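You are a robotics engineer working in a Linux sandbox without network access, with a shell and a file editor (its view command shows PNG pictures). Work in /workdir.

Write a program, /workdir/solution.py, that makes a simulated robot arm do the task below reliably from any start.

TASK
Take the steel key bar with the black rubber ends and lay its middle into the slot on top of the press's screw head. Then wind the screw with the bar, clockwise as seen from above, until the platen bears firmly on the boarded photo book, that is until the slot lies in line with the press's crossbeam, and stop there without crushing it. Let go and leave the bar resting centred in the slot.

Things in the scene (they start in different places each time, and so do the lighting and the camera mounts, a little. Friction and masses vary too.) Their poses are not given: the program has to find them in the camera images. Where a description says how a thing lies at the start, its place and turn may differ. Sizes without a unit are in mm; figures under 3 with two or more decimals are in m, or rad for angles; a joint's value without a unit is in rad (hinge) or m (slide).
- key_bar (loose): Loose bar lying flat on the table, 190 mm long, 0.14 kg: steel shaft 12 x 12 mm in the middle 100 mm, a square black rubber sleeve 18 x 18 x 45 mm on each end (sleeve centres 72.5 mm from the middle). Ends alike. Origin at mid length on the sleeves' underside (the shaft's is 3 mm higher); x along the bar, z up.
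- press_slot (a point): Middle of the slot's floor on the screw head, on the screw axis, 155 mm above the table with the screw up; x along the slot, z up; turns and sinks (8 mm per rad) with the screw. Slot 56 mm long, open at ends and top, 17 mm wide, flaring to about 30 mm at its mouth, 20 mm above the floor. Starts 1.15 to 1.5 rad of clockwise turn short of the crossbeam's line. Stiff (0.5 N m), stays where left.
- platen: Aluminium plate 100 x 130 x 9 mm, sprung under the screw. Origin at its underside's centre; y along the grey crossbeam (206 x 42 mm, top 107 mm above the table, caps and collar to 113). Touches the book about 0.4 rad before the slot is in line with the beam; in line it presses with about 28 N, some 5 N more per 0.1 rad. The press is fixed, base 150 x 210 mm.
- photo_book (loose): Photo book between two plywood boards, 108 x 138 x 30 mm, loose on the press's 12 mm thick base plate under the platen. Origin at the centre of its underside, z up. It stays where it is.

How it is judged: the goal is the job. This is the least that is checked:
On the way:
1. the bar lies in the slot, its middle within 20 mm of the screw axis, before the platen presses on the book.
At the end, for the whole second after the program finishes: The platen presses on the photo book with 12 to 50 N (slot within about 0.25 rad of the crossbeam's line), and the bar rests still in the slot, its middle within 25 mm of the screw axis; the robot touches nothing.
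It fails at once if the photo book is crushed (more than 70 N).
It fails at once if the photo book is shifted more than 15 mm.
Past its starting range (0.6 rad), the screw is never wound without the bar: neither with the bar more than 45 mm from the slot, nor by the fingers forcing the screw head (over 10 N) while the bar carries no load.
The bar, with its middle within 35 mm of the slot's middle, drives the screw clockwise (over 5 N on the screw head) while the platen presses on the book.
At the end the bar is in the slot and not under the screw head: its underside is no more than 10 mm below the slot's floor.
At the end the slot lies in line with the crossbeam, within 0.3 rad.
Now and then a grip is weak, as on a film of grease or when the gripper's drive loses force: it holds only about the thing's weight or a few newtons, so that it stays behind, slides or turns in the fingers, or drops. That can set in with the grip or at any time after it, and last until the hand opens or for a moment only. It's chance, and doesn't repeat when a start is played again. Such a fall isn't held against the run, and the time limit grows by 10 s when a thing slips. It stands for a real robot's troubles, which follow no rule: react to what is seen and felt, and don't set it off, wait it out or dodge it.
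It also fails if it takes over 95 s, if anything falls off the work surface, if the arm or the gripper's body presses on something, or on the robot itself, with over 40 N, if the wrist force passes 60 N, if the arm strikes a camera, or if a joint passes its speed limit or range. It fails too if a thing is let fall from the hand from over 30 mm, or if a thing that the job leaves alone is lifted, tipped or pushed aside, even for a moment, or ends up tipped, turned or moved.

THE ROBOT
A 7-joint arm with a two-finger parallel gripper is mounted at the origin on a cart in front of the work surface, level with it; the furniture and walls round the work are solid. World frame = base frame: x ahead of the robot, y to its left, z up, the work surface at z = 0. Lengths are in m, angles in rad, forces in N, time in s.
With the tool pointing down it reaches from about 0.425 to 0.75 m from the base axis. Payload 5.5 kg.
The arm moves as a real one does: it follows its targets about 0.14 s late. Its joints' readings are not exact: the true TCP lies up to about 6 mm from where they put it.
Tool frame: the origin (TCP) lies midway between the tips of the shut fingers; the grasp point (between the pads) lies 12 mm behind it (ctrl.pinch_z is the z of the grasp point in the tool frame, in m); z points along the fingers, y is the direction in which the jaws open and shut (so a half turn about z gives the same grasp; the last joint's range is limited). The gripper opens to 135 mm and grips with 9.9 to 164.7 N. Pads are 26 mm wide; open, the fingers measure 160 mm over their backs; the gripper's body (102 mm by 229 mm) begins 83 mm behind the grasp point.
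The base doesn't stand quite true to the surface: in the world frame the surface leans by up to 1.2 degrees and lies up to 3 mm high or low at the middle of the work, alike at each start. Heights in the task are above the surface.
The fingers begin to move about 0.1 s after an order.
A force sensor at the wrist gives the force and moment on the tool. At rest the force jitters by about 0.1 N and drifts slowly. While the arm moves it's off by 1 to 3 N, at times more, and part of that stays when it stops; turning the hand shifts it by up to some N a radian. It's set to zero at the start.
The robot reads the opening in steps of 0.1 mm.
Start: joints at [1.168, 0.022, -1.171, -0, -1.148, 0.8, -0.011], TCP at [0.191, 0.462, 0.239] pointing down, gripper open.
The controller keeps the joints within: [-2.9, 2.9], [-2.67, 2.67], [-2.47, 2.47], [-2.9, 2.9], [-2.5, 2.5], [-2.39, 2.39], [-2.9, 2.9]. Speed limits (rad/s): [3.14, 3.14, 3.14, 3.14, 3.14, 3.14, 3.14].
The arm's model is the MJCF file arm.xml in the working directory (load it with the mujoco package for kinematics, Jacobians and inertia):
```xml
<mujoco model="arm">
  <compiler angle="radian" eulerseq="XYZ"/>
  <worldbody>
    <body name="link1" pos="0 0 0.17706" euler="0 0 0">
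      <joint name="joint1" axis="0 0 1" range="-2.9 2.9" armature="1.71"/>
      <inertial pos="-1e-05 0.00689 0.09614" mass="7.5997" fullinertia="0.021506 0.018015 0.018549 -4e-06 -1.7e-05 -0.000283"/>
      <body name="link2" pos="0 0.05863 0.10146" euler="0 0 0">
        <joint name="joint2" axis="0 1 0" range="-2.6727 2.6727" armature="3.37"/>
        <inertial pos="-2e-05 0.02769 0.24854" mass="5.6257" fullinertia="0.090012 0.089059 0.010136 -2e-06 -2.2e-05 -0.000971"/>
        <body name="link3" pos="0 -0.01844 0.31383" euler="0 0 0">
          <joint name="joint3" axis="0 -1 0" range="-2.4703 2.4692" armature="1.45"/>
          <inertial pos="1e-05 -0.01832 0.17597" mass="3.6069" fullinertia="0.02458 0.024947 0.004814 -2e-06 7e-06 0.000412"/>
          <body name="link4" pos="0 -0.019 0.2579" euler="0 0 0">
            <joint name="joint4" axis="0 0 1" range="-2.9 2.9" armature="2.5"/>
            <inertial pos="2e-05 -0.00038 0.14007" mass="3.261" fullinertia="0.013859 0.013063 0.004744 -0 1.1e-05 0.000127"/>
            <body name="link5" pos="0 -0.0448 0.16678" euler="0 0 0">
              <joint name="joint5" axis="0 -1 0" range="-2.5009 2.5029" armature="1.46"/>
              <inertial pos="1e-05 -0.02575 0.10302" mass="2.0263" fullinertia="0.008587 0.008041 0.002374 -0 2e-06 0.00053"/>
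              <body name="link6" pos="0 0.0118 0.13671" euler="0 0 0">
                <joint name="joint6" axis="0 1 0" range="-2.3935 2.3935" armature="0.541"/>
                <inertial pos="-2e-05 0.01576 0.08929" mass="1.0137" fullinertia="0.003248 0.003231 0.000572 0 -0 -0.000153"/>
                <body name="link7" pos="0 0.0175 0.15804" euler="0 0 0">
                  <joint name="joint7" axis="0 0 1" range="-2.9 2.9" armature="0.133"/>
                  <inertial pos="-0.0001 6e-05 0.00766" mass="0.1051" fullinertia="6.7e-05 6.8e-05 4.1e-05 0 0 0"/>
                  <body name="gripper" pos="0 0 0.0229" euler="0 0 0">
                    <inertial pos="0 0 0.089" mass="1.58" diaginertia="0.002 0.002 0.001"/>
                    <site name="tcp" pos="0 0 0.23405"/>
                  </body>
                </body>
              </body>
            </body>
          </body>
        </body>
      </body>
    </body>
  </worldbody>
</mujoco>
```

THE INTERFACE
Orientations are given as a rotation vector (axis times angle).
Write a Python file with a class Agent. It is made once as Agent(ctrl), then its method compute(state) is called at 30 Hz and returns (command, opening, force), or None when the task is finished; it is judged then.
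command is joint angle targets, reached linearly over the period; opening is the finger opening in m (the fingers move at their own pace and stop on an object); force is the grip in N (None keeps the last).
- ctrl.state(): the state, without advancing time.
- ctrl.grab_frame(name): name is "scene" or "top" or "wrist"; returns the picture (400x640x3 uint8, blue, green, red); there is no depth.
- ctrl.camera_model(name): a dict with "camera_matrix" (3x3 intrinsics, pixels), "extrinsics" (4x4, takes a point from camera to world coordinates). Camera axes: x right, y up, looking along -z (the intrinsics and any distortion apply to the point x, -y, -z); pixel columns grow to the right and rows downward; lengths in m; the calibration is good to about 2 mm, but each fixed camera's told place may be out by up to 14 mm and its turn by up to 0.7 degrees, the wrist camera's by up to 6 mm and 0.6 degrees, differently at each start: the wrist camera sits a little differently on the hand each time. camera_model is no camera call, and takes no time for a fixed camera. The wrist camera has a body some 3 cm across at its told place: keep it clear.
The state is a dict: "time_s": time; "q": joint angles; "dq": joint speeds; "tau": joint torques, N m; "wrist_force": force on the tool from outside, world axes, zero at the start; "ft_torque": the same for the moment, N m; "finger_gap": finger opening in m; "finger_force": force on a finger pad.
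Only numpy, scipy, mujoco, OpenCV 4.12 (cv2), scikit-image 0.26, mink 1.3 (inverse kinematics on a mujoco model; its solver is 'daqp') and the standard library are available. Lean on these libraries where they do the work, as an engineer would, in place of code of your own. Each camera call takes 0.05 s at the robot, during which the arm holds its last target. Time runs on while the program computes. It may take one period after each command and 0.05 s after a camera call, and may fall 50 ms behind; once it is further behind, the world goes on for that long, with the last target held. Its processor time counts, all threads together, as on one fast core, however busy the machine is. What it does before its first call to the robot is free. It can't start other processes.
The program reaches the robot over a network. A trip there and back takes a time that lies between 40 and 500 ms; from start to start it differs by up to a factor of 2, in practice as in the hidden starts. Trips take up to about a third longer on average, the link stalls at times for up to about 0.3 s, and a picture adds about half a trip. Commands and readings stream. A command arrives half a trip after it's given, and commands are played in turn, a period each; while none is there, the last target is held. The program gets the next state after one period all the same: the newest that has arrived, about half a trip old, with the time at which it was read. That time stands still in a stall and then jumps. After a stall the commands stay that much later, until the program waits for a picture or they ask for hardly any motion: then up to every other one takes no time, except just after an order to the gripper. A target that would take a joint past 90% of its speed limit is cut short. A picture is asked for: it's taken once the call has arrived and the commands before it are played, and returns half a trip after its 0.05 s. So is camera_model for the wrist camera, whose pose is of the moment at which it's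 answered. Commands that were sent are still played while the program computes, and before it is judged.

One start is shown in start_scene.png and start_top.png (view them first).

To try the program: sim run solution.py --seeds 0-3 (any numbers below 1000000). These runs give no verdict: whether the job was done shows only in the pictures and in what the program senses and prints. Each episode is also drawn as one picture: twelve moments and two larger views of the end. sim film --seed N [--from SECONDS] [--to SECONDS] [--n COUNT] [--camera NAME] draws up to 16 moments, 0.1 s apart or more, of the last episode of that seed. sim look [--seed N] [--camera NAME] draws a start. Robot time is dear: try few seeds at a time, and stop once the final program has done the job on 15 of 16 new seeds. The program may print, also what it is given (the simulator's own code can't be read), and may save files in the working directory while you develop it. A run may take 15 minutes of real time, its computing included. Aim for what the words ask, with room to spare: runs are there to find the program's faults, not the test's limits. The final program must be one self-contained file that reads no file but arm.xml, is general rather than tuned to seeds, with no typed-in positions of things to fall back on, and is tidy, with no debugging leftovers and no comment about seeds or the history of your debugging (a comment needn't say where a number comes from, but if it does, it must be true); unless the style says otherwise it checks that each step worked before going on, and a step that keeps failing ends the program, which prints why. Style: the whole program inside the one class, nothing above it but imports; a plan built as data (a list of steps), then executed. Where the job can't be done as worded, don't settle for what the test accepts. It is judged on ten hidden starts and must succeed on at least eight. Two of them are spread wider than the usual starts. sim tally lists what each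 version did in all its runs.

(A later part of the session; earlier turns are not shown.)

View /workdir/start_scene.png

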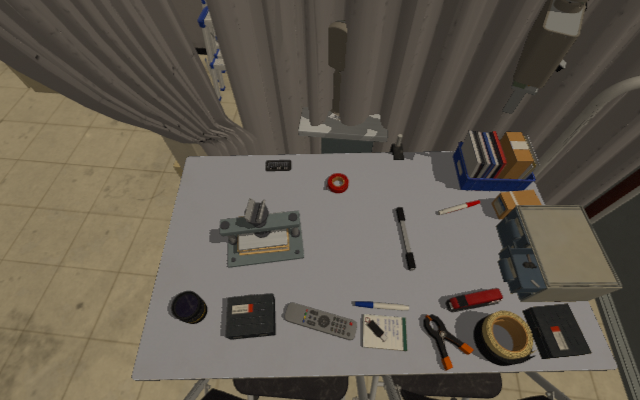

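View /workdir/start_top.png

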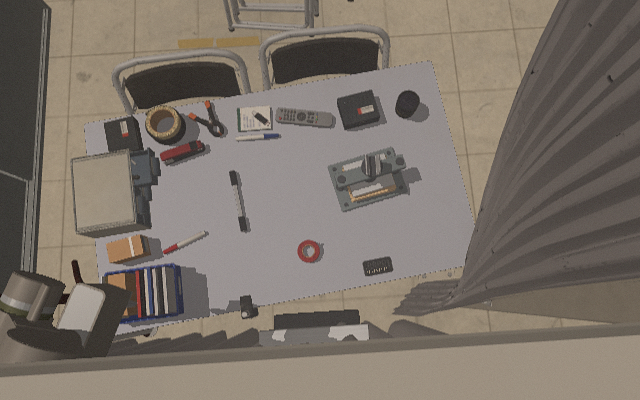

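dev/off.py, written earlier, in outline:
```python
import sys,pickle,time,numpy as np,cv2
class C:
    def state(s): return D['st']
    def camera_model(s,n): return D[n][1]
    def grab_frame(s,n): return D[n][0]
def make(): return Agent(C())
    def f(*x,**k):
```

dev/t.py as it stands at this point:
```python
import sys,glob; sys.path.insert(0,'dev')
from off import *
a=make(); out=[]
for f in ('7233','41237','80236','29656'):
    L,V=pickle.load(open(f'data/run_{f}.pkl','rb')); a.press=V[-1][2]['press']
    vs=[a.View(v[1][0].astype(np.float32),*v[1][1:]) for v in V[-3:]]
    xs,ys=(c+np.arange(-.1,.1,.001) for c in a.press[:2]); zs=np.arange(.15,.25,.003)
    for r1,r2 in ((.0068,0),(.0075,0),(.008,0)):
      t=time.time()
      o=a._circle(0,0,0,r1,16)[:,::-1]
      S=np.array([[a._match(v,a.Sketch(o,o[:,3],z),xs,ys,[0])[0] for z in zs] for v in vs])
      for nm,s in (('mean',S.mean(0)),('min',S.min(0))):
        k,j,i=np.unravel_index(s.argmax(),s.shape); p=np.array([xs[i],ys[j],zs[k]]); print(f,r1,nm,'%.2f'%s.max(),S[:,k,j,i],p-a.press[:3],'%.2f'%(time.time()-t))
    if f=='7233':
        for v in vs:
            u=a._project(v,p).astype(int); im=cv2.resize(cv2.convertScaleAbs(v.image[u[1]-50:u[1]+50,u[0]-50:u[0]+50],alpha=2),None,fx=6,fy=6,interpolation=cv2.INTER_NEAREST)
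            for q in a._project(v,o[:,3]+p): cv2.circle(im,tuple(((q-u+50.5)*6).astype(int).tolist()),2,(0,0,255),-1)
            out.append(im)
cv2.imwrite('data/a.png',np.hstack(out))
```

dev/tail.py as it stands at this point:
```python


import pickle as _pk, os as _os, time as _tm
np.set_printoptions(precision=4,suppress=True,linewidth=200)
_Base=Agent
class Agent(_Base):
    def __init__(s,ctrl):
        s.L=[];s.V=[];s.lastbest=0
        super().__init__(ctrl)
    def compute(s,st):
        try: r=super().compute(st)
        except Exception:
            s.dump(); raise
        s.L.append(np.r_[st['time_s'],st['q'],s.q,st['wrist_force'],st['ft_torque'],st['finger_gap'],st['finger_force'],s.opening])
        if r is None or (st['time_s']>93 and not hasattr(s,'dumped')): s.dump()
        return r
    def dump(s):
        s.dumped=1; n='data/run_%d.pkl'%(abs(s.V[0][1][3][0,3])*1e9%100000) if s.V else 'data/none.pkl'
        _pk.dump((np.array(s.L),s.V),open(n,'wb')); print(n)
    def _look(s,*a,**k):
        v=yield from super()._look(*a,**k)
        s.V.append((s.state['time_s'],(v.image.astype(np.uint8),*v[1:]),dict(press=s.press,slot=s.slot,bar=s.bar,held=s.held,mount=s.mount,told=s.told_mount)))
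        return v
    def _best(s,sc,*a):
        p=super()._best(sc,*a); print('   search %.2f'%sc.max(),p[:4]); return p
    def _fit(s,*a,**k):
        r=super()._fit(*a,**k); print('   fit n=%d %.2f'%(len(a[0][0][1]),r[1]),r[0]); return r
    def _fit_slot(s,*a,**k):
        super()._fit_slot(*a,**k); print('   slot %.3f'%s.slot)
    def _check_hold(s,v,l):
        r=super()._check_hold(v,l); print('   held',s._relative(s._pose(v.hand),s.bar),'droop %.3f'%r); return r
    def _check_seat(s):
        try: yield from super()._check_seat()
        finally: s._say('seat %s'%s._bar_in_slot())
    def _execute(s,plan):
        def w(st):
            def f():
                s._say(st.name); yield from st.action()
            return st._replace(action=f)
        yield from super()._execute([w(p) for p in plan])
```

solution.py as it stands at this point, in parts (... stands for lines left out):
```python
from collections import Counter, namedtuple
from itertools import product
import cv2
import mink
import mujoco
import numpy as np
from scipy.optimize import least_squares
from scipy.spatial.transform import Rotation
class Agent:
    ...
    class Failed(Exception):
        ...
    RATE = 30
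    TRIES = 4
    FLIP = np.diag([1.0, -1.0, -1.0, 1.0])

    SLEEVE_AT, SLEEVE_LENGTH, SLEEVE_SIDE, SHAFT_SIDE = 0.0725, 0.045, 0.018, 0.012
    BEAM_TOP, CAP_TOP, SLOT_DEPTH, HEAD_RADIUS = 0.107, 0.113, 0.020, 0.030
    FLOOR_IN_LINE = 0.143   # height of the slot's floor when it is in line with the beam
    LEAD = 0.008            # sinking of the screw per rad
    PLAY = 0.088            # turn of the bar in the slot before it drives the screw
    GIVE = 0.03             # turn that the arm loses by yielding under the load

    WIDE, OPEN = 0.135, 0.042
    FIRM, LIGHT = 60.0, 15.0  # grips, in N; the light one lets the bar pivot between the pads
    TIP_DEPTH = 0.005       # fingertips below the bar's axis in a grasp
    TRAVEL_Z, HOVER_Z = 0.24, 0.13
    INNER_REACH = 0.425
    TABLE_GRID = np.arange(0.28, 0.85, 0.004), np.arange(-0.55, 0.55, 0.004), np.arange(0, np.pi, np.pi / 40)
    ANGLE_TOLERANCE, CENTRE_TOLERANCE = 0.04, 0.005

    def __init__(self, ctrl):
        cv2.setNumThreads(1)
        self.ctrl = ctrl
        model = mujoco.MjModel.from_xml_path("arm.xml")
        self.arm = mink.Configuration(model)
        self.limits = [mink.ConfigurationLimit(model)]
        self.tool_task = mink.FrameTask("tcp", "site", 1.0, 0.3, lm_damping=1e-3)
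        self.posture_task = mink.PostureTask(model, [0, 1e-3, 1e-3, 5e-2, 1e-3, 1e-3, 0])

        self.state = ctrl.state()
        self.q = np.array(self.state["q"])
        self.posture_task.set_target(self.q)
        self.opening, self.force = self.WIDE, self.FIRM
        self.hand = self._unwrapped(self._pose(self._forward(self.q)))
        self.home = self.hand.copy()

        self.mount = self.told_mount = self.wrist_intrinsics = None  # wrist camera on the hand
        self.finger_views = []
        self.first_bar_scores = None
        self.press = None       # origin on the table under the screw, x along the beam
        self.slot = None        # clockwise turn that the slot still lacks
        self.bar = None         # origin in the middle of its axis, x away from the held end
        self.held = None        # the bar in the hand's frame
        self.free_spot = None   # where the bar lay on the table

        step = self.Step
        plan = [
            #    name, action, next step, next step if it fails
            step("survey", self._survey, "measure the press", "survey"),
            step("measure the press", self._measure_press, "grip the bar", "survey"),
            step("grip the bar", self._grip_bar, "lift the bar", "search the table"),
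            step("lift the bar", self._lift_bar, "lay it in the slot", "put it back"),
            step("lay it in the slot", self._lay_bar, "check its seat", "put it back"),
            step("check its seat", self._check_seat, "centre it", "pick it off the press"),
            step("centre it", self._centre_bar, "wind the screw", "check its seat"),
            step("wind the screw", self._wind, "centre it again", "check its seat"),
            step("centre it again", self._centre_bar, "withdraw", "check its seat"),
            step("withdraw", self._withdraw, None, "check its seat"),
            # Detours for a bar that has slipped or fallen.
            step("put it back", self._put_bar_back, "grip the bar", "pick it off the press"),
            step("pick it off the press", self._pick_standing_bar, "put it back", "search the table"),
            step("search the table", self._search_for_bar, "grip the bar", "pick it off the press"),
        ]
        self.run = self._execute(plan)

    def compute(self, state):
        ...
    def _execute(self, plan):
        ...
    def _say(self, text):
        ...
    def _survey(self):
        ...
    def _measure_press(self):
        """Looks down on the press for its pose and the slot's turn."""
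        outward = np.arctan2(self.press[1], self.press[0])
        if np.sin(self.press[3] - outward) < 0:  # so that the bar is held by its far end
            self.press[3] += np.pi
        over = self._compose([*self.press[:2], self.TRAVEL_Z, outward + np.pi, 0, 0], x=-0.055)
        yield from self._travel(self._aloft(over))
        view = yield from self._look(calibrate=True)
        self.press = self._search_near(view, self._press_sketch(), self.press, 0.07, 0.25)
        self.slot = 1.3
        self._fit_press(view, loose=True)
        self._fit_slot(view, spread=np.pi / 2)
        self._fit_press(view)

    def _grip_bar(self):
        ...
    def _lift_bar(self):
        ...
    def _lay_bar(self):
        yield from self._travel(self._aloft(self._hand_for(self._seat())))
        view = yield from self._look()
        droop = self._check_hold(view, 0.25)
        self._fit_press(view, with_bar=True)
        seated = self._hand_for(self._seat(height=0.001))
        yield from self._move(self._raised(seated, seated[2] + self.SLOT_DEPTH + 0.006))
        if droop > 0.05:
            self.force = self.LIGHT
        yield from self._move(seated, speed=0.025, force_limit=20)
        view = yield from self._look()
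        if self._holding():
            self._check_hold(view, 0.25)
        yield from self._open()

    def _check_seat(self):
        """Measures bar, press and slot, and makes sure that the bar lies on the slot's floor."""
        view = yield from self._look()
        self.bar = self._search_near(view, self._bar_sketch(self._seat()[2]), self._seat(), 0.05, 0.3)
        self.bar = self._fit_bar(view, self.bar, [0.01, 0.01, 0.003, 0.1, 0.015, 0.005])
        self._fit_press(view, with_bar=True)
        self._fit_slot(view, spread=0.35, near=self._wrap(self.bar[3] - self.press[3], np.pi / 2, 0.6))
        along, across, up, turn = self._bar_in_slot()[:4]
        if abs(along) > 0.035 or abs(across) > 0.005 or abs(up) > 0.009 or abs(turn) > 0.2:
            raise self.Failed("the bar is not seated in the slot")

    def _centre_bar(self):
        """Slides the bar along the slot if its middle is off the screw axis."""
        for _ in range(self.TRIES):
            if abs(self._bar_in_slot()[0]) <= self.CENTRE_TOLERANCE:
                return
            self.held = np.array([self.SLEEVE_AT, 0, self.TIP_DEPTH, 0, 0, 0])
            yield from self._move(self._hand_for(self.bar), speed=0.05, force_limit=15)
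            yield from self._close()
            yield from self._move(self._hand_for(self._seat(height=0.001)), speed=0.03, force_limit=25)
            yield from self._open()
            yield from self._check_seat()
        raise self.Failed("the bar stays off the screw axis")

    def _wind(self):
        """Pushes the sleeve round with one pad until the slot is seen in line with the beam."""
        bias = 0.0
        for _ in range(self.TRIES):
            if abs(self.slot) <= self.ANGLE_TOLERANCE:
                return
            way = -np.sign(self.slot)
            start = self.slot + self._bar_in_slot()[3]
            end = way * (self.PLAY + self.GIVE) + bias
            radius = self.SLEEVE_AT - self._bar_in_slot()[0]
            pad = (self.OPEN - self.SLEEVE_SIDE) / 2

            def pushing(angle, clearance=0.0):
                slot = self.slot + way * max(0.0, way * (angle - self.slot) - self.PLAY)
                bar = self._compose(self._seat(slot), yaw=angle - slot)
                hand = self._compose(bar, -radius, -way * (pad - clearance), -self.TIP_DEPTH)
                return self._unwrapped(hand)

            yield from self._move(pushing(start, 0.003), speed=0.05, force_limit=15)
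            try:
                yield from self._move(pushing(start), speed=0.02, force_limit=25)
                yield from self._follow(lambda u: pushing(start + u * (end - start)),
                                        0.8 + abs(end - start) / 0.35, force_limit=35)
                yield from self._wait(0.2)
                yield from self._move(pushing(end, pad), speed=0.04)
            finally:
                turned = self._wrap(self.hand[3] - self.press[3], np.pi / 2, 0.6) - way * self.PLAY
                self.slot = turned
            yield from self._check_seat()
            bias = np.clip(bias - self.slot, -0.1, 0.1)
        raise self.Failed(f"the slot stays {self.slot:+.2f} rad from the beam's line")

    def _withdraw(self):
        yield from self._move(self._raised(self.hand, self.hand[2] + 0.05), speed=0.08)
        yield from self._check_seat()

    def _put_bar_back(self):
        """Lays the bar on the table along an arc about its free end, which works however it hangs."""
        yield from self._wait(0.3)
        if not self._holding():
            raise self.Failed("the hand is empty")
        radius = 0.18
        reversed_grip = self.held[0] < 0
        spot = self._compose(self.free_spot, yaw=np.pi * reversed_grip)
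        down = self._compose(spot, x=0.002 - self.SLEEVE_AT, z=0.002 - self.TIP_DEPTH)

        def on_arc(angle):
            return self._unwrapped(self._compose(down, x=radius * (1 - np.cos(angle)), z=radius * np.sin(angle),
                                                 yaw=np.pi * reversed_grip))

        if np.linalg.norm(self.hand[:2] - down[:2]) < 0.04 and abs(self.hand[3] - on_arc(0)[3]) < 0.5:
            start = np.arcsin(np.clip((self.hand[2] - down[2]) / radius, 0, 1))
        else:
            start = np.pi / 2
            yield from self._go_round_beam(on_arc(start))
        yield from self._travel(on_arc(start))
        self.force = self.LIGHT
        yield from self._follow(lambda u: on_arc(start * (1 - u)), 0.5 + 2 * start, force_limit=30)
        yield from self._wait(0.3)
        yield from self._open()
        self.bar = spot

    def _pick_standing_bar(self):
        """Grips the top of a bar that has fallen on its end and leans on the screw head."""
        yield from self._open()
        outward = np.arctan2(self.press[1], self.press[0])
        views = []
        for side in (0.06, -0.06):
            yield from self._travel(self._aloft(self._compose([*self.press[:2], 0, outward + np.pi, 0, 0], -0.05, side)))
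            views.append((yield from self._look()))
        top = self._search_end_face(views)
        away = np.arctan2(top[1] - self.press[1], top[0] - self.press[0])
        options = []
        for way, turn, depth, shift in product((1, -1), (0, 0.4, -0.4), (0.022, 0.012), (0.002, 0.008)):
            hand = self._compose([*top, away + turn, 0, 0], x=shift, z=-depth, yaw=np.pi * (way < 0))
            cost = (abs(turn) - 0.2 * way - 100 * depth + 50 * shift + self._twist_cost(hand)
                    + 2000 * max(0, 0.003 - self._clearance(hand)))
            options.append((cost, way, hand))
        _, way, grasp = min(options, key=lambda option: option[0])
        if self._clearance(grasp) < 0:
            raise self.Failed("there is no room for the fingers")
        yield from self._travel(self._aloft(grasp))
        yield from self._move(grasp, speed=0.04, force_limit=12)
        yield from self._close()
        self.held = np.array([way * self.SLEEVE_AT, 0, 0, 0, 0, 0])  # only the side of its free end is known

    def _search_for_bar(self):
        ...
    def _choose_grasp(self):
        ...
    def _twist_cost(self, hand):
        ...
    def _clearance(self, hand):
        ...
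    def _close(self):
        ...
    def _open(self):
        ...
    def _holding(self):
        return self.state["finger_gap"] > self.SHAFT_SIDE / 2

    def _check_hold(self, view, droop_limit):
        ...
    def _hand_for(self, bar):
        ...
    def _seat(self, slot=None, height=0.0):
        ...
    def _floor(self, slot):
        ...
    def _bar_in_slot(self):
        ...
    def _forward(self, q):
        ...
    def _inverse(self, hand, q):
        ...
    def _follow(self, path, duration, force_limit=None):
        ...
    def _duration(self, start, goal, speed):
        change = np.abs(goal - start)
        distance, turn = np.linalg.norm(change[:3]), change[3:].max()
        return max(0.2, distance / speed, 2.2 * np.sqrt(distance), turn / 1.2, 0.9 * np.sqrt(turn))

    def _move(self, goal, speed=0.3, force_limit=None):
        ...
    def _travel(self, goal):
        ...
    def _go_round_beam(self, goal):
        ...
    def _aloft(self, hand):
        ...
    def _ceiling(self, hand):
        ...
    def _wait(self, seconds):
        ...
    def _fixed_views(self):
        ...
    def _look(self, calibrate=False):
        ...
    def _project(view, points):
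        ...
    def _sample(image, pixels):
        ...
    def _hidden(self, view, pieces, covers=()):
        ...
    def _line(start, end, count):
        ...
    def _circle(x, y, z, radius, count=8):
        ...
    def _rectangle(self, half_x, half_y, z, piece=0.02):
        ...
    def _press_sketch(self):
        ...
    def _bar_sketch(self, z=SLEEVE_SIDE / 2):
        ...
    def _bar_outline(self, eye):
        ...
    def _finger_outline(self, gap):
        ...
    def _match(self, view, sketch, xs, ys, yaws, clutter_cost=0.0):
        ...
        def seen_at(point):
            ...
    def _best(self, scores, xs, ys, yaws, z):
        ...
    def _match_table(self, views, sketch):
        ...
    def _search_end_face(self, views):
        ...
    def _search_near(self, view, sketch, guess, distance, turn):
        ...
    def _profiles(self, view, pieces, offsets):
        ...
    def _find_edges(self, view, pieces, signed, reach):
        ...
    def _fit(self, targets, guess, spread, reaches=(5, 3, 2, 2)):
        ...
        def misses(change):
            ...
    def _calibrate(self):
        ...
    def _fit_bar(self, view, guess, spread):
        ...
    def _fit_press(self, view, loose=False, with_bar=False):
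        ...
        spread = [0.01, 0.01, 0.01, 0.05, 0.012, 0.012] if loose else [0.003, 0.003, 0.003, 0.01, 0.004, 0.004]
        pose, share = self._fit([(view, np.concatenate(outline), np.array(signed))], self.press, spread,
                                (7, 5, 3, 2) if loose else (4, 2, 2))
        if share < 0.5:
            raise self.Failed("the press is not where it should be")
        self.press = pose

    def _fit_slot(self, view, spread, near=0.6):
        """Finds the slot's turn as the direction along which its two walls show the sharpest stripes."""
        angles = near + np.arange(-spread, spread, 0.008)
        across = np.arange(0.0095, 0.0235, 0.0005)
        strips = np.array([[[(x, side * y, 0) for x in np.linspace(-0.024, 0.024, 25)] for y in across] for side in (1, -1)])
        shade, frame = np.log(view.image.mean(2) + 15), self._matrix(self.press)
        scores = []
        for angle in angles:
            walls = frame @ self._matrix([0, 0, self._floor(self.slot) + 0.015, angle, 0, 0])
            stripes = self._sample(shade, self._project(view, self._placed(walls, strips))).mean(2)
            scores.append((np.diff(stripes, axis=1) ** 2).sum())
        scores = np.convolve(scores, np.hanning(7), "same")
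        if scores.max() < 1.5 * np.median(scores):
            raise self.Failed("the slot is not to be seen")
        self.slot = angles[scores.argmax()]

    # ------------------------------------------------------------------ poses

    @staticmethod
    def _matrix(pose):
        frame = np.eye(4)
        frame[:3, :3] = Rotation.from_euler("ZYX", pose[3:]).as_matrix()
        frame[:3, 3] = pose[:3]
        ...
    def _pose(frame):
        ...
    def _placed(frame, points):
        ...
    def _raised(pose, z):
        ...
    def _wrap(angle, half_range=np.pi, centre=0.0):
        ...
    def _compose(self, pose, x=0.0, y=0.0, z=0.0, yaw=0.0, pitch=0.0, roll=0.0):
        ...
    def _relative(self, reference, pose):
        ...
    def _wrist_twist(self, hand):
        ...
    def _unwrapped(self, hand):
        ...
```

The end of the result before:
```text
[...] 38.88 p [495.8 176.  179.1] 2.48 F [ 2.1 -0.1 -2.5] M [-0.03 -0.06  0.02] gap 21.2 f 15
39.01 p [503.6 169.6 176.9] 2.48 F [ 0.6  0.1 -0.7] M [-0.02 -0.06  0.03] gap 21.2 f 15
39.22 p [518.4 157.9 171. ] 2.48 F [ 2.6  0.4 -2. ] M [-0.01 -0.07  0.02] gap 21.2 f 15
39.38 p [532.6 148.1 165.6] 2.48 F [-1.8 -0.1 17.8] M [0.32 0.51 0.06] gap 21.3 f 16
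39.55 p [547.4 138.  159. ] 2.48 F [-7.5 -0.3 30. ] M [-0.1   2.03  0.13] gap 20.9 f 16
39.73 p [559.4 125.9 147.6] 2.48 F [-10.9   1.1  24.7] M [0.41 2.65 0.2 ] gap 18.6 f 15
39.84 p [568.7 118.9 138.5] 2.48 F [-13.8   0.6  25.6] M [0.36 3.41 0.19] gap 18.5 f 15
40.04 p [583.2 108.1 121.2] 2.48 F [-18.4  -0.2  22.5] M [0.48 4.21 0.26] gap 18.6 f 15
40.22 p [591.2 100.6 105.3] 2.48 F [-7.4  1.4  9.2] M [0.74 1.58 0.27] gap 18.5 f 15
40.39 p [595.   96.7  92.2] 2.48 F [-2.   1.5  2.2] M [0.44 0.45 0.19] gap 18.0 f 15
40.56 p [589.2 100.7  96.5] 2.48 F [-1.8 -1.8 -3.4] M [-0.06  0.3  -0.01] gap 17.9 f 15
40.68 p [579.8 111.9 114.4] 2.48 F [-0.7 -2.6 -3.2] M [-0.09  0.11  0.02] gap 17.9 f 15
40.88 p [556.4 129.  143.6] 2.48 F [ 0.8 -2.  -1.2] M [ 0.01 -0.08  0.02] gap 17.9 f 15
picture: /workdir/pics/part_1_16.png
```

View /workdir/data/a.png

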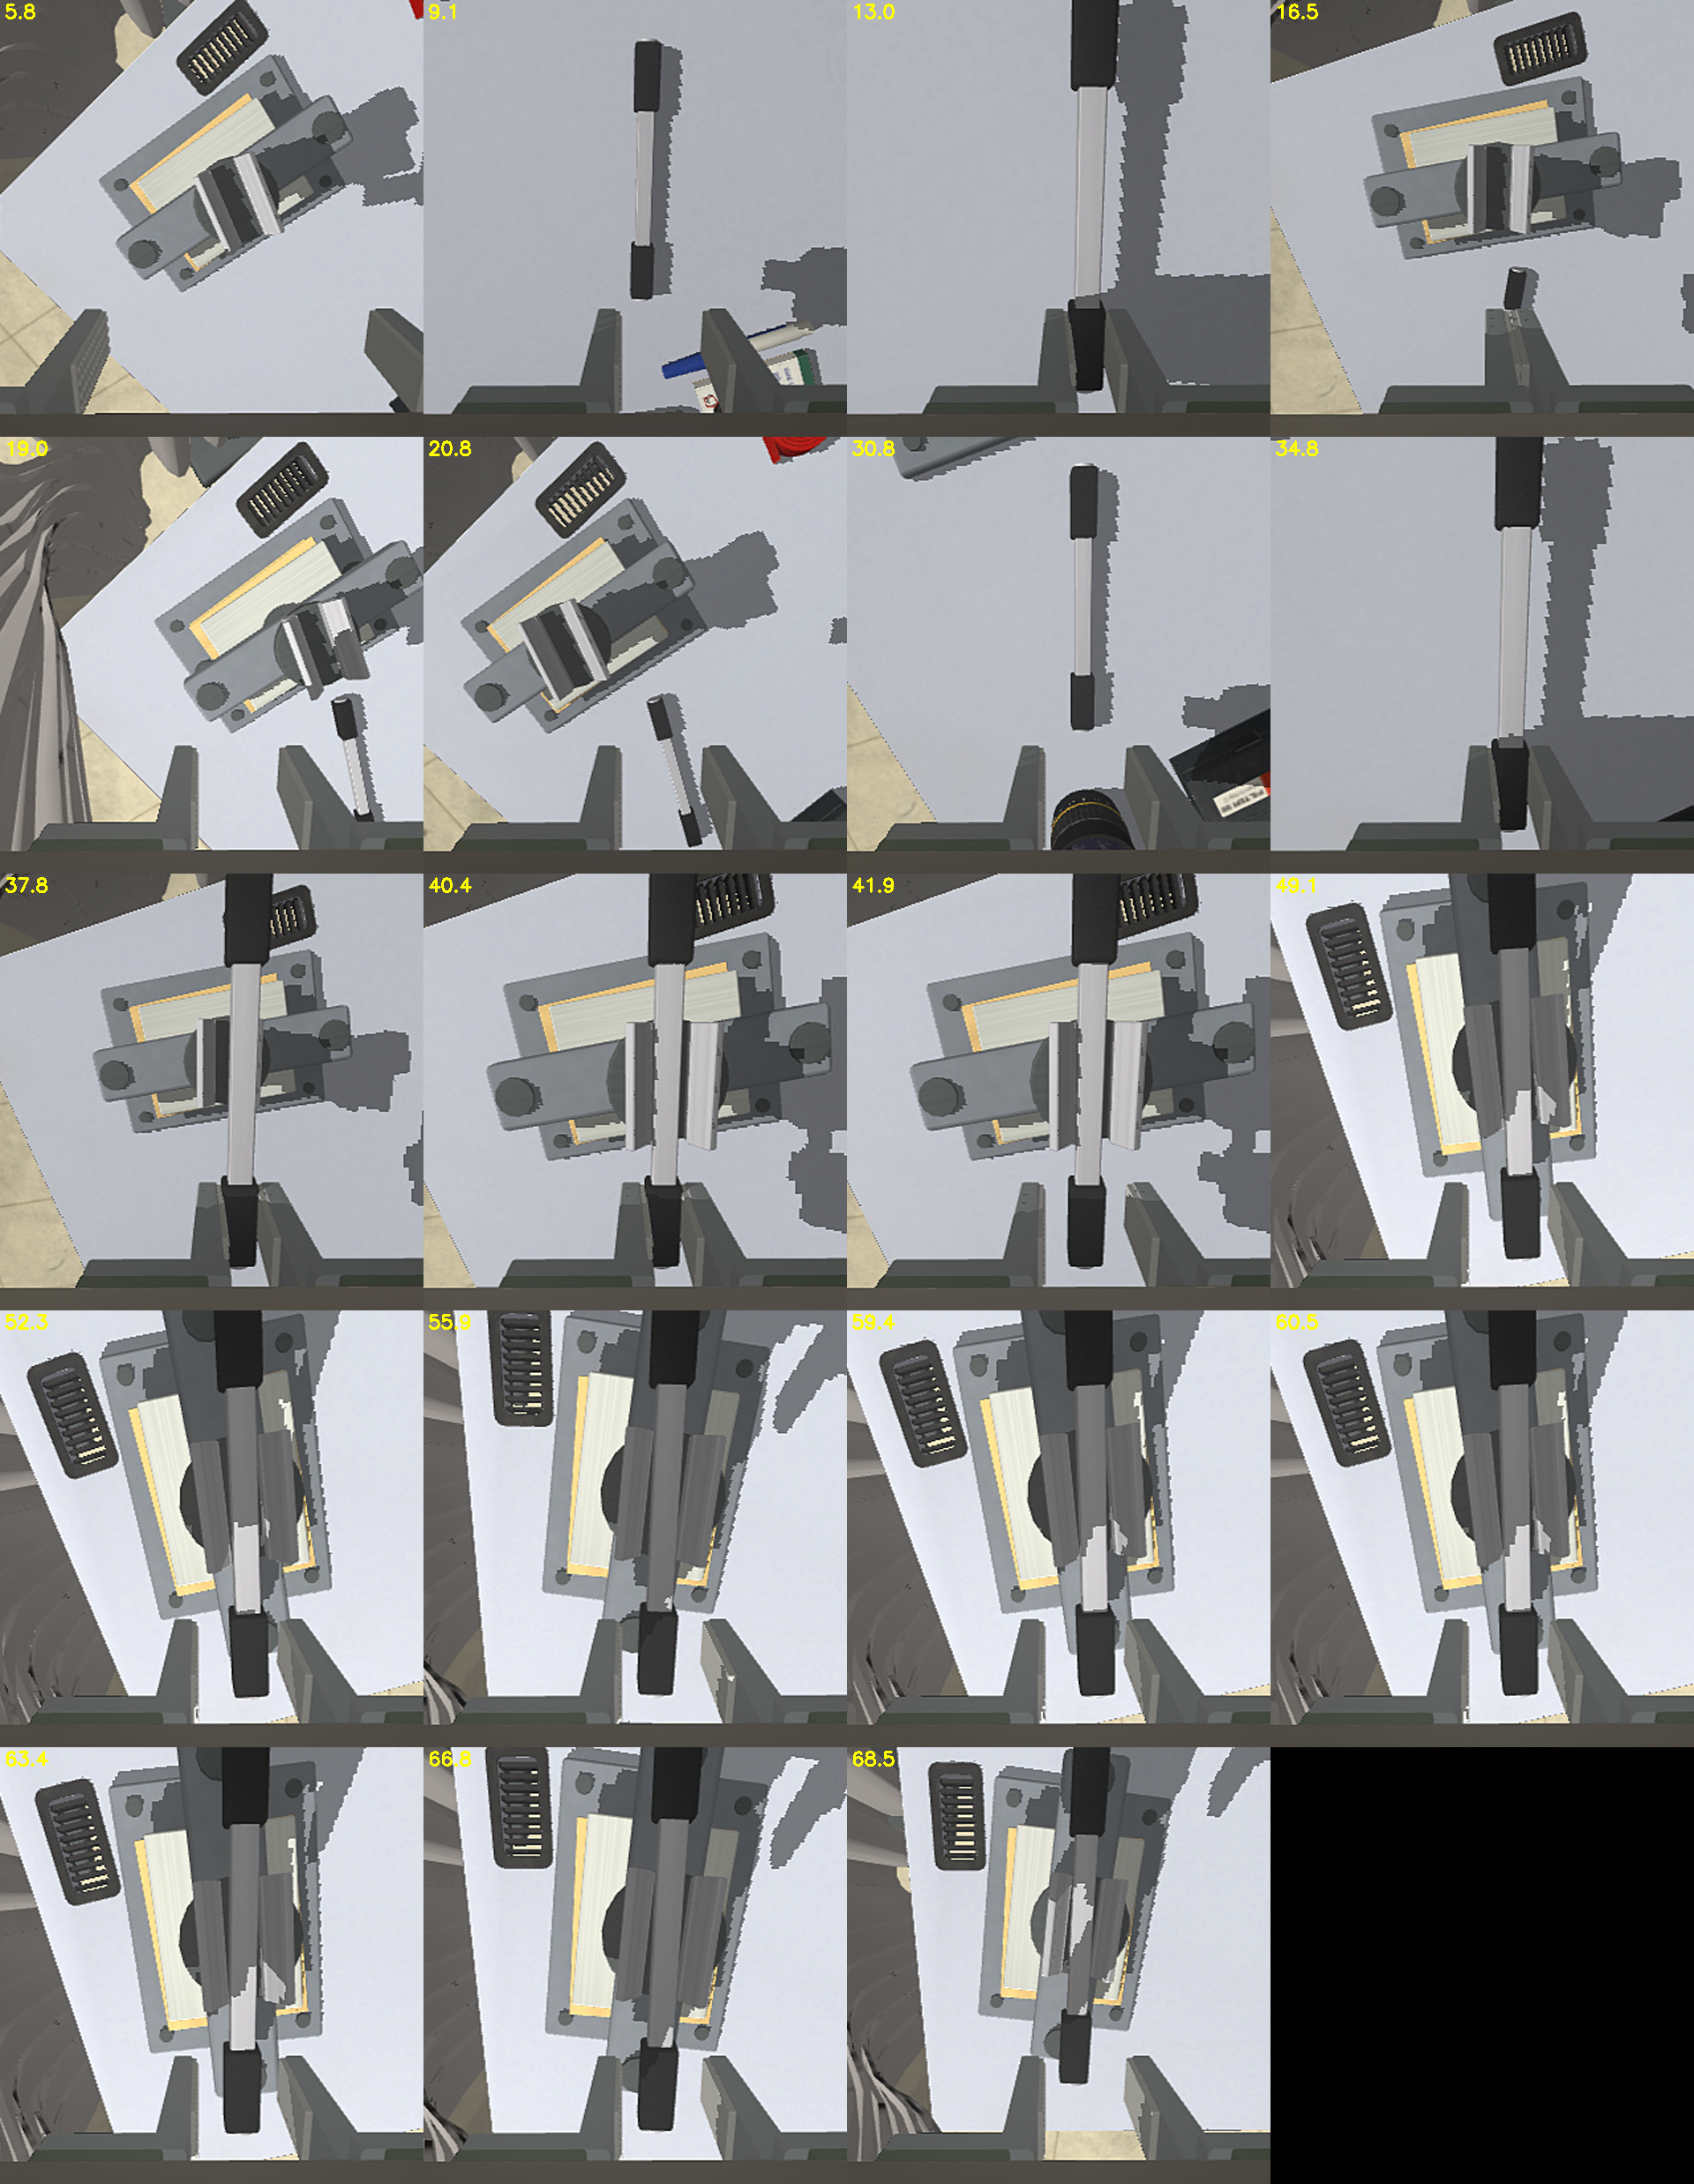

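```bash
cd /workdir; cat > dev/t.py <<'E'
import sys,glob; sys.path.insert(0,'dev')
from off import *
a=make()
L,V=pickle.load(open('data/run_44183.pkl','rb'))
for r in L[L[:,0]>31][::4][:14]: print('%.2f'%r[0],r[8:15].round(2),a._pose(a._forward(r[8:15])).round(3))
def slot(view,near,spread,lo,mode):
    angles = near + np.arange(-spread, spread, 0.008)
    across = np.arange(lo, 0.0235, 0.0005)
    strips = np.array([[[(x, side * y, 0) for x in np.linspace(-0.024, 0.024, 33)] for y in across] for side in (1, -1)])
    shade, frame = np.log(view.image.mean(2) + 15), a._matrix(a.press); sc=[]
    for an in angles:
        w = frame @ a._matrix([0, 0, a._floor(a.slot) + 0.015, an, 0, 0])
        d=np.diff(a._sample(shade, a._project(view, a._placed(w, strips))),axis=1)
        if mode: d=d/(abs(d)+mode)
        sc.append((d.mean(2)**2).sum())
    sc=np.convolve(sc,np.hanning(7),'same'); return angles[sc.argmax()],sc.max()/np.median(sc)
for f in sorted(glob.glob('data/run_*')):
    L,V=pickle.load(open(f,'rb')); mk=lambda v:a.View(v[0].astype(np.float32),*v[1:])
    a.press=V[1][2]['press']; a.slot=1.3
    r=[slot(mk(V[0][1]),1.325,.5,lo,m) for lo,m in ((.0095,0),(.006,.05))]
    d=V[-1][2]; r2=[]
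    if abs(d['slot'])<.2:
        a.press=d['press']; a.slot=0; r2=[a._wrap(d['bar'][3]-a.press[3])]+[slot(mk(V[-1][1]),0,.35,.0095,m)[0] for m in (0,.05)]
    print(f,np.round(r,3).ravel(),np.round(r2,3))
E
python dev/t.py
```

```text
31.02 [ 0.07 -0.07 -1.39 -0.09 -0.58  1.33 -0.73] [ 0.479 -0.     0.239 -2.37  -0.128 -0.002]
31.14 [-0.02  0.02 -1.35 -0.1  -0.42  1.46 -0.77] [ 0.51  -0.05   0.239 -2.414 -0.142 -0.002]
31.27 [-0.1   0.12 -1.28 -0.11 -0.28  1.57 -0.81] [ 0.539 -0.096  0.24  -2.454 -0.154 -0.002]
31.41 [-0.16  0.23 -1.19 -0.12 -0.16  1.67 -0.84] [ 0.565 -0.138  0.24  -2.491 -0.166 -0.002]
31.55 [-0.21  0.34 -1.09 -0.13 -0.06  1.77 -0.85] [ 0.588 -0.174  0.24  -2.523 -0.176 -0.002]
31.68 [-0.25  0.44 -0.98 -0.14  0.02  1.86 -0.87] [ 0.607 -0.204  0.24  -2.55  -0.184 -0.002]
31.82 [-0.27  0.54 -0.88 -0.15  0.09  1.94 -0.88] [ 0.621 -0.227  0.24  -2.57  -0.19  -0.002]
31.93 [-0.29  0.6  -0.81 -0.15  0.14  2.   -0.88] [ 0.631 -0.243  0.24  -2.584 -0.194 -0.002]
32.08 [-0.3   0.64 -0.76 -0.15  0.16  2.03 -0.89] [ 0.636 -0.251  0.24  -2.591 -0.196 -0.002]
32.21 [-0.3   0.64 -0.76 -0.15  0.15  2.01 -0.89] [ 0.637 -0.252  0.238 -2.592 -0.197 -0.002]
32.35 [-0.3   0.65 -0.78 -0.15  0.23  2.07 -0.88] [ 0.636 -0.252  0.235 -2.592 -0.197 -0.002]
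32.48 [-0.3   0.65 -0.78 -0.15  0.23  2.07 -0.88] [ 0.636 -0.252  0.235 -2.592 -0.197 -0.002]
32.60 [-0.3   0.65 -0.78 -0.15  0.23  2.07 -0.88] [ 0.636 -0.252  0.235 -2.592 -0.197 -0.002]
32.75 [-0.3   0.65 -0.78 -0.15  0.23  2.07 -0.88] [ 0.636 -0.252  0.235 -2.592 -0.197 -0.002]
data/run_055604.pkl_154 [ 1.201  8.711  1.201 21.239] [-0.074 -0.014 -0.006]
data/run_15286.pkl [ 1.441  4.907  1.449 11.946] [-0.057  0.01   0.01 ]
data/run_19223.pkl [ 1.393 10.926  1.393 13.917] [0.085 0.018 0.018]
data/run_29656.pkl [ 1.393 11.087  1.393 13.728] []
data/run_29811.pkl [ 1.497  8.154  1.497 26.595] [-0.056  0.018  0.018]
data/run_35385.pkl [ 1.473  6.256  1.473 23.588] [-0.057  0.01   0.018]
data/run_37047.pkl [ 1.393  6.124  1.385 18.74 ] [-0.053  0.018  0.018]
data/run_40466.pkl [ 1.441  8.373  1.433 30.224] [-0.052  0.018  0.018]
data/run_41237.pkl [ 1.473  6.088  1.473 23.593] []
data/run_44183.pkl [ 1.153  8.014  1.153 31.217] []
data/run_45080.pkl [ 1.353 10.027  1.353 18.571] [-0.065  0.002  0.002]
data/run_45304.pkl [ 1.473  6.197  1.473 22.698] []
data/run_46618.pkl [1.273 7.834 1.273 9.318] [-0.049  0.01   0.01 ]
data/run_47575.pkl [ 1.305 10.206  1.305 36.913] [-0.058  0.01   0.01 ]
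data/run_49400.pkl [ 1.345 10.624  1.345 23.599] [-0.067  0.002 -0.006]
data/run_64769.pkl [ 1.457  5.854  1.465 14.652] [-0.048  0.026  0.026]
data/run_65297.pkl [ 1.497  7.678  1.497 20.594] [-0.045  0.026  0.026]
data/run_68946.pkl [ 1.345  8.98   1.345 17.097] [-0.053  0.018  0.018]
data/run_7062.pkl [ 1.449  4.856  1.441 11.853] []
data/run_7233.pkl [ 1.441  4.847  1.449 12.042] []
data/run_74681.pkl [ 1.305 16.79   1.297 44.117] [-0.05   0.018  0.018]
data/run_80236.pkl [ 1.177  5.368  1.177 14.026] []
data/run_84835.pkl [ 1.273 13.996  1.273 35.228] [-0.055  0.018  0.018]
data/run_84971.pkl [ 1.465  9.142  1.465 22.625] [-0.065  0.002  0.002]
data/run_86096.pkl [ 1.409  4.063  1.409 12.626] [-0.068  0.002  0.002]
data/run_91545.pkl [ 1.361 12.766  1.361 38.623] [-0.06  0.01  0.01]
data/run_94746.pkl [ 1.353  6.142  1.353 12.108] [-0.046  0.018  0.018]
```

```bash
cd /workdir; python - <<'E'
s=open('solution.py').read()
def rep(a,b,new):
    global s
    i=s.index(a); j=s.index(b,i); s=s[:i]+new+s[j:]
def sub(a,b):
    global s
    assert a in s,a; s=s.replace(a,b)
sub("[0, 1e-3, 1e-3, 5e-2, 1e-3, 1e-3, 0]","[0, 1e-3, 1e-3, 2e-3, 1e-3, 1e-3, 0]")
sub("PLAY = 0.088 ","PLAY = 0.07  "); sub("GIVE = 0.03 ","GIVE = 0.055")
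sub("FIRM, LIGHT = 60.0, 15.0","FIRM, LIGHT = 60.0, 10.0")
sub("radius = 0.18\n","radius = 0.172\n"); sub("0.5 + 2 * start, force_limit=30","0.5 + 2 * start, force_limit=40")
sub("        self.slot = None        #","        self.slot = 1.325       #")
sub("        self.slot = 1.3\n","")
sub("self._fit_slot(view, spread=np.pi / 2)","self._fit_slot(view)")
rep("    def _fit_slot","    # ------------------------------------------------------------------ poses",'''    def _fit_slot(self, view):
        """Finds the empty slot's turn as the direction along which its walls show the sharpest stripes."""
        angles = self.slot + np.arange(-0.6, 0.6, 0.008)
        strips = np.array([[[(x, side * y, 0) for x in np.linspace(-0.024, 0.024, 33)]
                            for y in np.arange(0.006, 0.0235, 0.0005)] for side in (1, -1)])
        shade, frame = np.log(view.image.mean(2) + 15), self._matrix(self.press)
        scores = []
        for angle in angles:
            walls = frame @ self._matrix([0, 0, self._floor(self.slot) + 0.015, angle, 0, 0])
            rise = np.diff(self._sample(shade, self._project(view, self._placed(walls, strips))), axis=1)
            scores.append(((rise / (np.abs(rise) + 0.05)).mean(2) ** 2).sum())
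        scores = np.convolve(scores, np.hanning(7), "same")
        if scores.max() < 3 * np.median(scores):
            raise self.Failed("the slot is not to be seen")
        self.slot = angles[scores.argmax()]

''')
rep("    def _check_seat","    def _centre_bar",'''    def _check_seat(self):
        """Makes sure that the bar lies on the slot's floor, and follows the slot's turn by the bar's."""
        view = yield from self._look()
        expected = self._seat(self._relative(self.press, self.hand)[3])
        self.bar = self._search_near(view, self._bar_sketch(expected[2]), expected, 0.05, 0.4)
        self.bar = self._fit_bar(view, self.bar, [0.01, 0.01, 0.003, 0.1, 0.015, 0.005])
        self._fit_press(view, with_bar=True)
        angle = self._relative(self.press, self.bar)[3]
        along, across, up = self._relative(self._seat(angle), self.bar)[:3]
        if abs(along) > 0.035 or abs(across) > 0.005 or abs(up) > 0.009:
            raise self.Failed("the bar is not seated in the slot")
        self.slot = np.clip(self.slot, angle - self.PLAY, angle + self.PLAY)

''')
rep("    def _wind","    def _withdraw",'''    def _wind(self):
        """Pushes the sleeve round with one pad until the slot is in line with the beam."""
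        extra = self.GIVE
        for _ in range(self.TRIES):
            if abs(self.slot) <= self.ANGLE_TOLERANCE:
                return
            way = -np.sign(self.slot)
            start, end = self.slot + self._bar_in_slot()[3], way * (self.PLAY + extra)
            yield from self._move(self._pushing(start, way, 0.003), speed=0.05, force_limit=15)
            yield from self._move(self._pushing(start, way), speed=0.02, force_limit=25)
            yield from self._follow(lambda u: self._pushing(start + u * (end - start), way),
                                    0.8 + abs(end - start) / 0.35, force_limit=35)
            yield from self._wait(0.2)
            yield from self._move(self._pushing(end, way, 0.012), speed=0.04)
            yield from self._check_seat()
            extra = np.clip(extra - way * self.slot, 0.0, 0.15)
        if abs(self.slot) > self.ANGLE_TOLERANCE:
            raise self.Failed(f"the slot stays {self.slot:+.2f} rad from the beam's line")

    def _pushing(self, angle, way, gap=0.0):
        """The open hand with a pad behind the sleeve, for a bar at an angle to the beam that turns one way."""
        slot = np.clip(self.slot, angle - self.PLAY, angle + self.PLAY)
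        bar = self._compose(self._seat(slot), x=self._bar_in_slot()[0], yaw=angle - slot)
        pad = (self.OPEN - self.SLEEVE_SIDE) / 2
        return self._unwrapped(self._compose(bar, -self.SLEEVE_AT, -way * (pad - gap), -self.TIP_DEPTH))

''')
sub('''        """Grips the top of a bar that has fallen on its end and leans on the screw head."""
''','''        """Grips the top of a bar that has fallen on its end and leans on the screw head."""
        if self._holding():
            return
''')
sub('return self.state["finger_gap"] > self.SHAFT_SIDE / 2','return self.opening == 0 and self.state["finger_gap"] > self.SHAFT_SIDE / 2')
sub("distance, turn = np.linalg.norm(change[:3]), change[3:].max()","distance = np.linalg.norm(change[:3])\n        turn = max(*change[3:], abs(self._wrist_twist(goal) - self._wrist_twist(start)))")
sub("        self.force = self.LIGHT\n        yield from self._follow(lambda u: on_arc","        self.force = self.LIGHT\n        yield from self._follow(lambda u: on_arc")
open('solution.py','w').write(s)
t=open('dev/tail.py').read()
t=t.replace("finally: s._say('seat %s'%s._bar_in_slot())","""finally:
            keep=s.slot; v=s.V[-1][1]
            try: _Base._fit_slot(s,s.View(v[0].astype(np.float32),*v[1:]))
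            except s.Failed: pass
            seen=s.slot; s.slot=keep; s._say('seat %s slot %.3f stripes %.3f'%(s._bar_in_slot(),keep,seen))""")
open('dev/tail.py','w').write(t)
E
cat > dev/sweep.py <<'E'
import sys; sys.path.insert(0,'dev')
from off import *
rng=np.random.default_rng(int(sys.argv[1])); bad=0; n=0
for k in range(120):
    a=make(); a.mount=np.linalg.inv(a._forward(a.q))@D['wrist'][1]['extrinsics']
    a.press=np.array([rng.uniform(.38,.70),rng.uniform(-.36,.05),0,np.pi/2+rng.uniform(-.45,.45),0,0]); a.slot=rng.uniform(1.15,1.5)
    a.bar=np.array([rng.uniform(.38,.72),rng.uniform(-.3 if k%3==0 else 0,.33),.009,rng.uniform(-3,3),0,0])
    if np.hypot(*a.press[:2])>.76: continue
    P=a._placed(np.linalg.inv(a._matrix(a.press))@a._matrix(a.bar),np.c_[np.linspace(-.095,.095,20),np.zeros((20,2))])
    d=np.linalg.norm(np.maximum(abs(P[:,:2])-[.105,.075],0),axis=1).min()-.009
    if d<.02: continue
    n+=1; Q=[]; stage=''; err=0
    def run(g,name):
        global stage,err; stage=name
        for _ in g: Q.append(a.q); err=max(err,abs(a._forward(a.q)-a._matrix(a.hand)).max())
    try:
        o=np.arctan2(a.press[1],a.press[0]); assert np.sin(a.press[3]-o)>0
        run(a._travel(a._aloft(a._compose([*a.press[:2],.24,o+np.pi,0,0],x=-.055))),'look')
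        g=a._choose_grasp(); c=a._clearance(g)
        run(a._travel(a._raised(g,.13)),'hover'); run(a._move(g),'down'); a.held=a._relative(a.hand,a.bar); a.free_spot=a.bar
        up=a._aloft(a._hand_for(a._seat())); run(a._travel(up),'carry'); 
        if k%2:
            a.opening=0; a.state=dict(a.state,finger_gap=.018); run(a._put_bar_back(),'back'); run(a._travel(up),'carry2')
        run(a._move(a._hand_for(a._seat())),'lay'); a.bar=a._seat(); s0=a.slot
        run(a._move(a._pushing(s0,-1)),'pad'); run(a._follow(lambda u:a._pushing(s0+u*(-.13-s0),-1),5),'wind'); run(a._move(a._raised(a.hand,a.hand[2]+.05)),'up')
        if c<.004 or up[2]<.19 or err>1e-3 or abs(np.diff(Q,axis=0)).max()*30>2.4 or abs(np.array(Q)[:,3]).max()>.4: print(k,a.press[[0,1,3]],a.free_spot[[0,1,3]],'d %.3f clear %.3f up %.3f err %.4f v %.2f j4 %.2f lean %.1f'%(d,c,up[2],err,abs(np.diff(Q,axis=0)).max()*30,abs(np.array(Q)[:,3]).max(),g[4]))
    except a.Failed as e: bad+=1; print(k,'FAIL',stage,a.press[[0,1,3]],a.bar[[0,1,3]],a.q,a.hand)
print(n,bad)
E
python dev/sweep.py 0 & python dev/sweep.py 1 > data/s1; wait; cat data/s1
```

```text
46 FAIL wind [ 0.6676 -0.3247  1.7473] [ 0.6676 -0.3247  3.0121] [-0.4459  1.0491 -0.2204  0.     -0.2436  1.6283 -0.3109] [ 0.7378 -0.3464  0.1541  3.0066  0.      0.    ]
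50 [ 0.6756 -0.2977  1.6518] [ 0.4264  0.1032 -1.8461] d 0.276 clear 0.282 up 0.240 err 0.0002 v 2.59 j4 0.19 lean 0.2
57 [ 0.507  -0.2771  1.9649] [ 0.3817 -0.0966  2.9445] d 0.048 clear -0.006 up 0.240 err 0.0000 v 1.25 j4 0.11 lean 0.2
100 [ 0.6479 -0.354   1.7672] [0.5497 0.0656 2.5771] d 0.251 clear 0.177 up 0.240 err 0.0002 v 2.50 j4 0.14 lean 0.2
91 1
5 FAIL pad [ 0.6735 -0.3438  1.5965] [ 0.6735 -0.3438  2.9073] [-0.4802  0.8993 -0.3737  0.0248 -0.5144  1.2571 -0.2397] [ 0.7402 -0.3659  0.1558  2.9073  0.1     0.    ]
44 [ 0.648  -0.3371  1.4678] [0.5909 0.0825 2.5373] d 0.252 clear 0.168 up 0.240 err 0.0002 v 2.44 j4 0.14 lean 0.2
68 FAIL pad [ 0.6692 -0.32    1.4596] [ 0.6692 -0.32    2.7693] [-0.4597  0.886  -0.3878  0.0066 -0.5328  1.2611 -0.0857] [ 0.7323 -0.3527  0.1554  2.7693  0.0741  0.    ]
100 FAIL pad [ 0.6859 -0.3257  1.4045] [ 0.6859 -0.3257  2.8063] [-0.4553  0.8594 -0.4227  0.0152 -0.5518  1.1826 -0.1166] [ 0.75   -0.3527  0.1569  2.8063  0.1259 -0.    ]
109 FAIL pad [ 0.6758 -0.3308  1.2614] [ 0.6758 -0.3308  2.7519] [-0.4685  0.8811 -0.3934  0.008  -0.5322  1.2351 -0.0768] [ 0.7382 -0.3629  0.1572  2.7519  0.1     0.    ]
87 4
```

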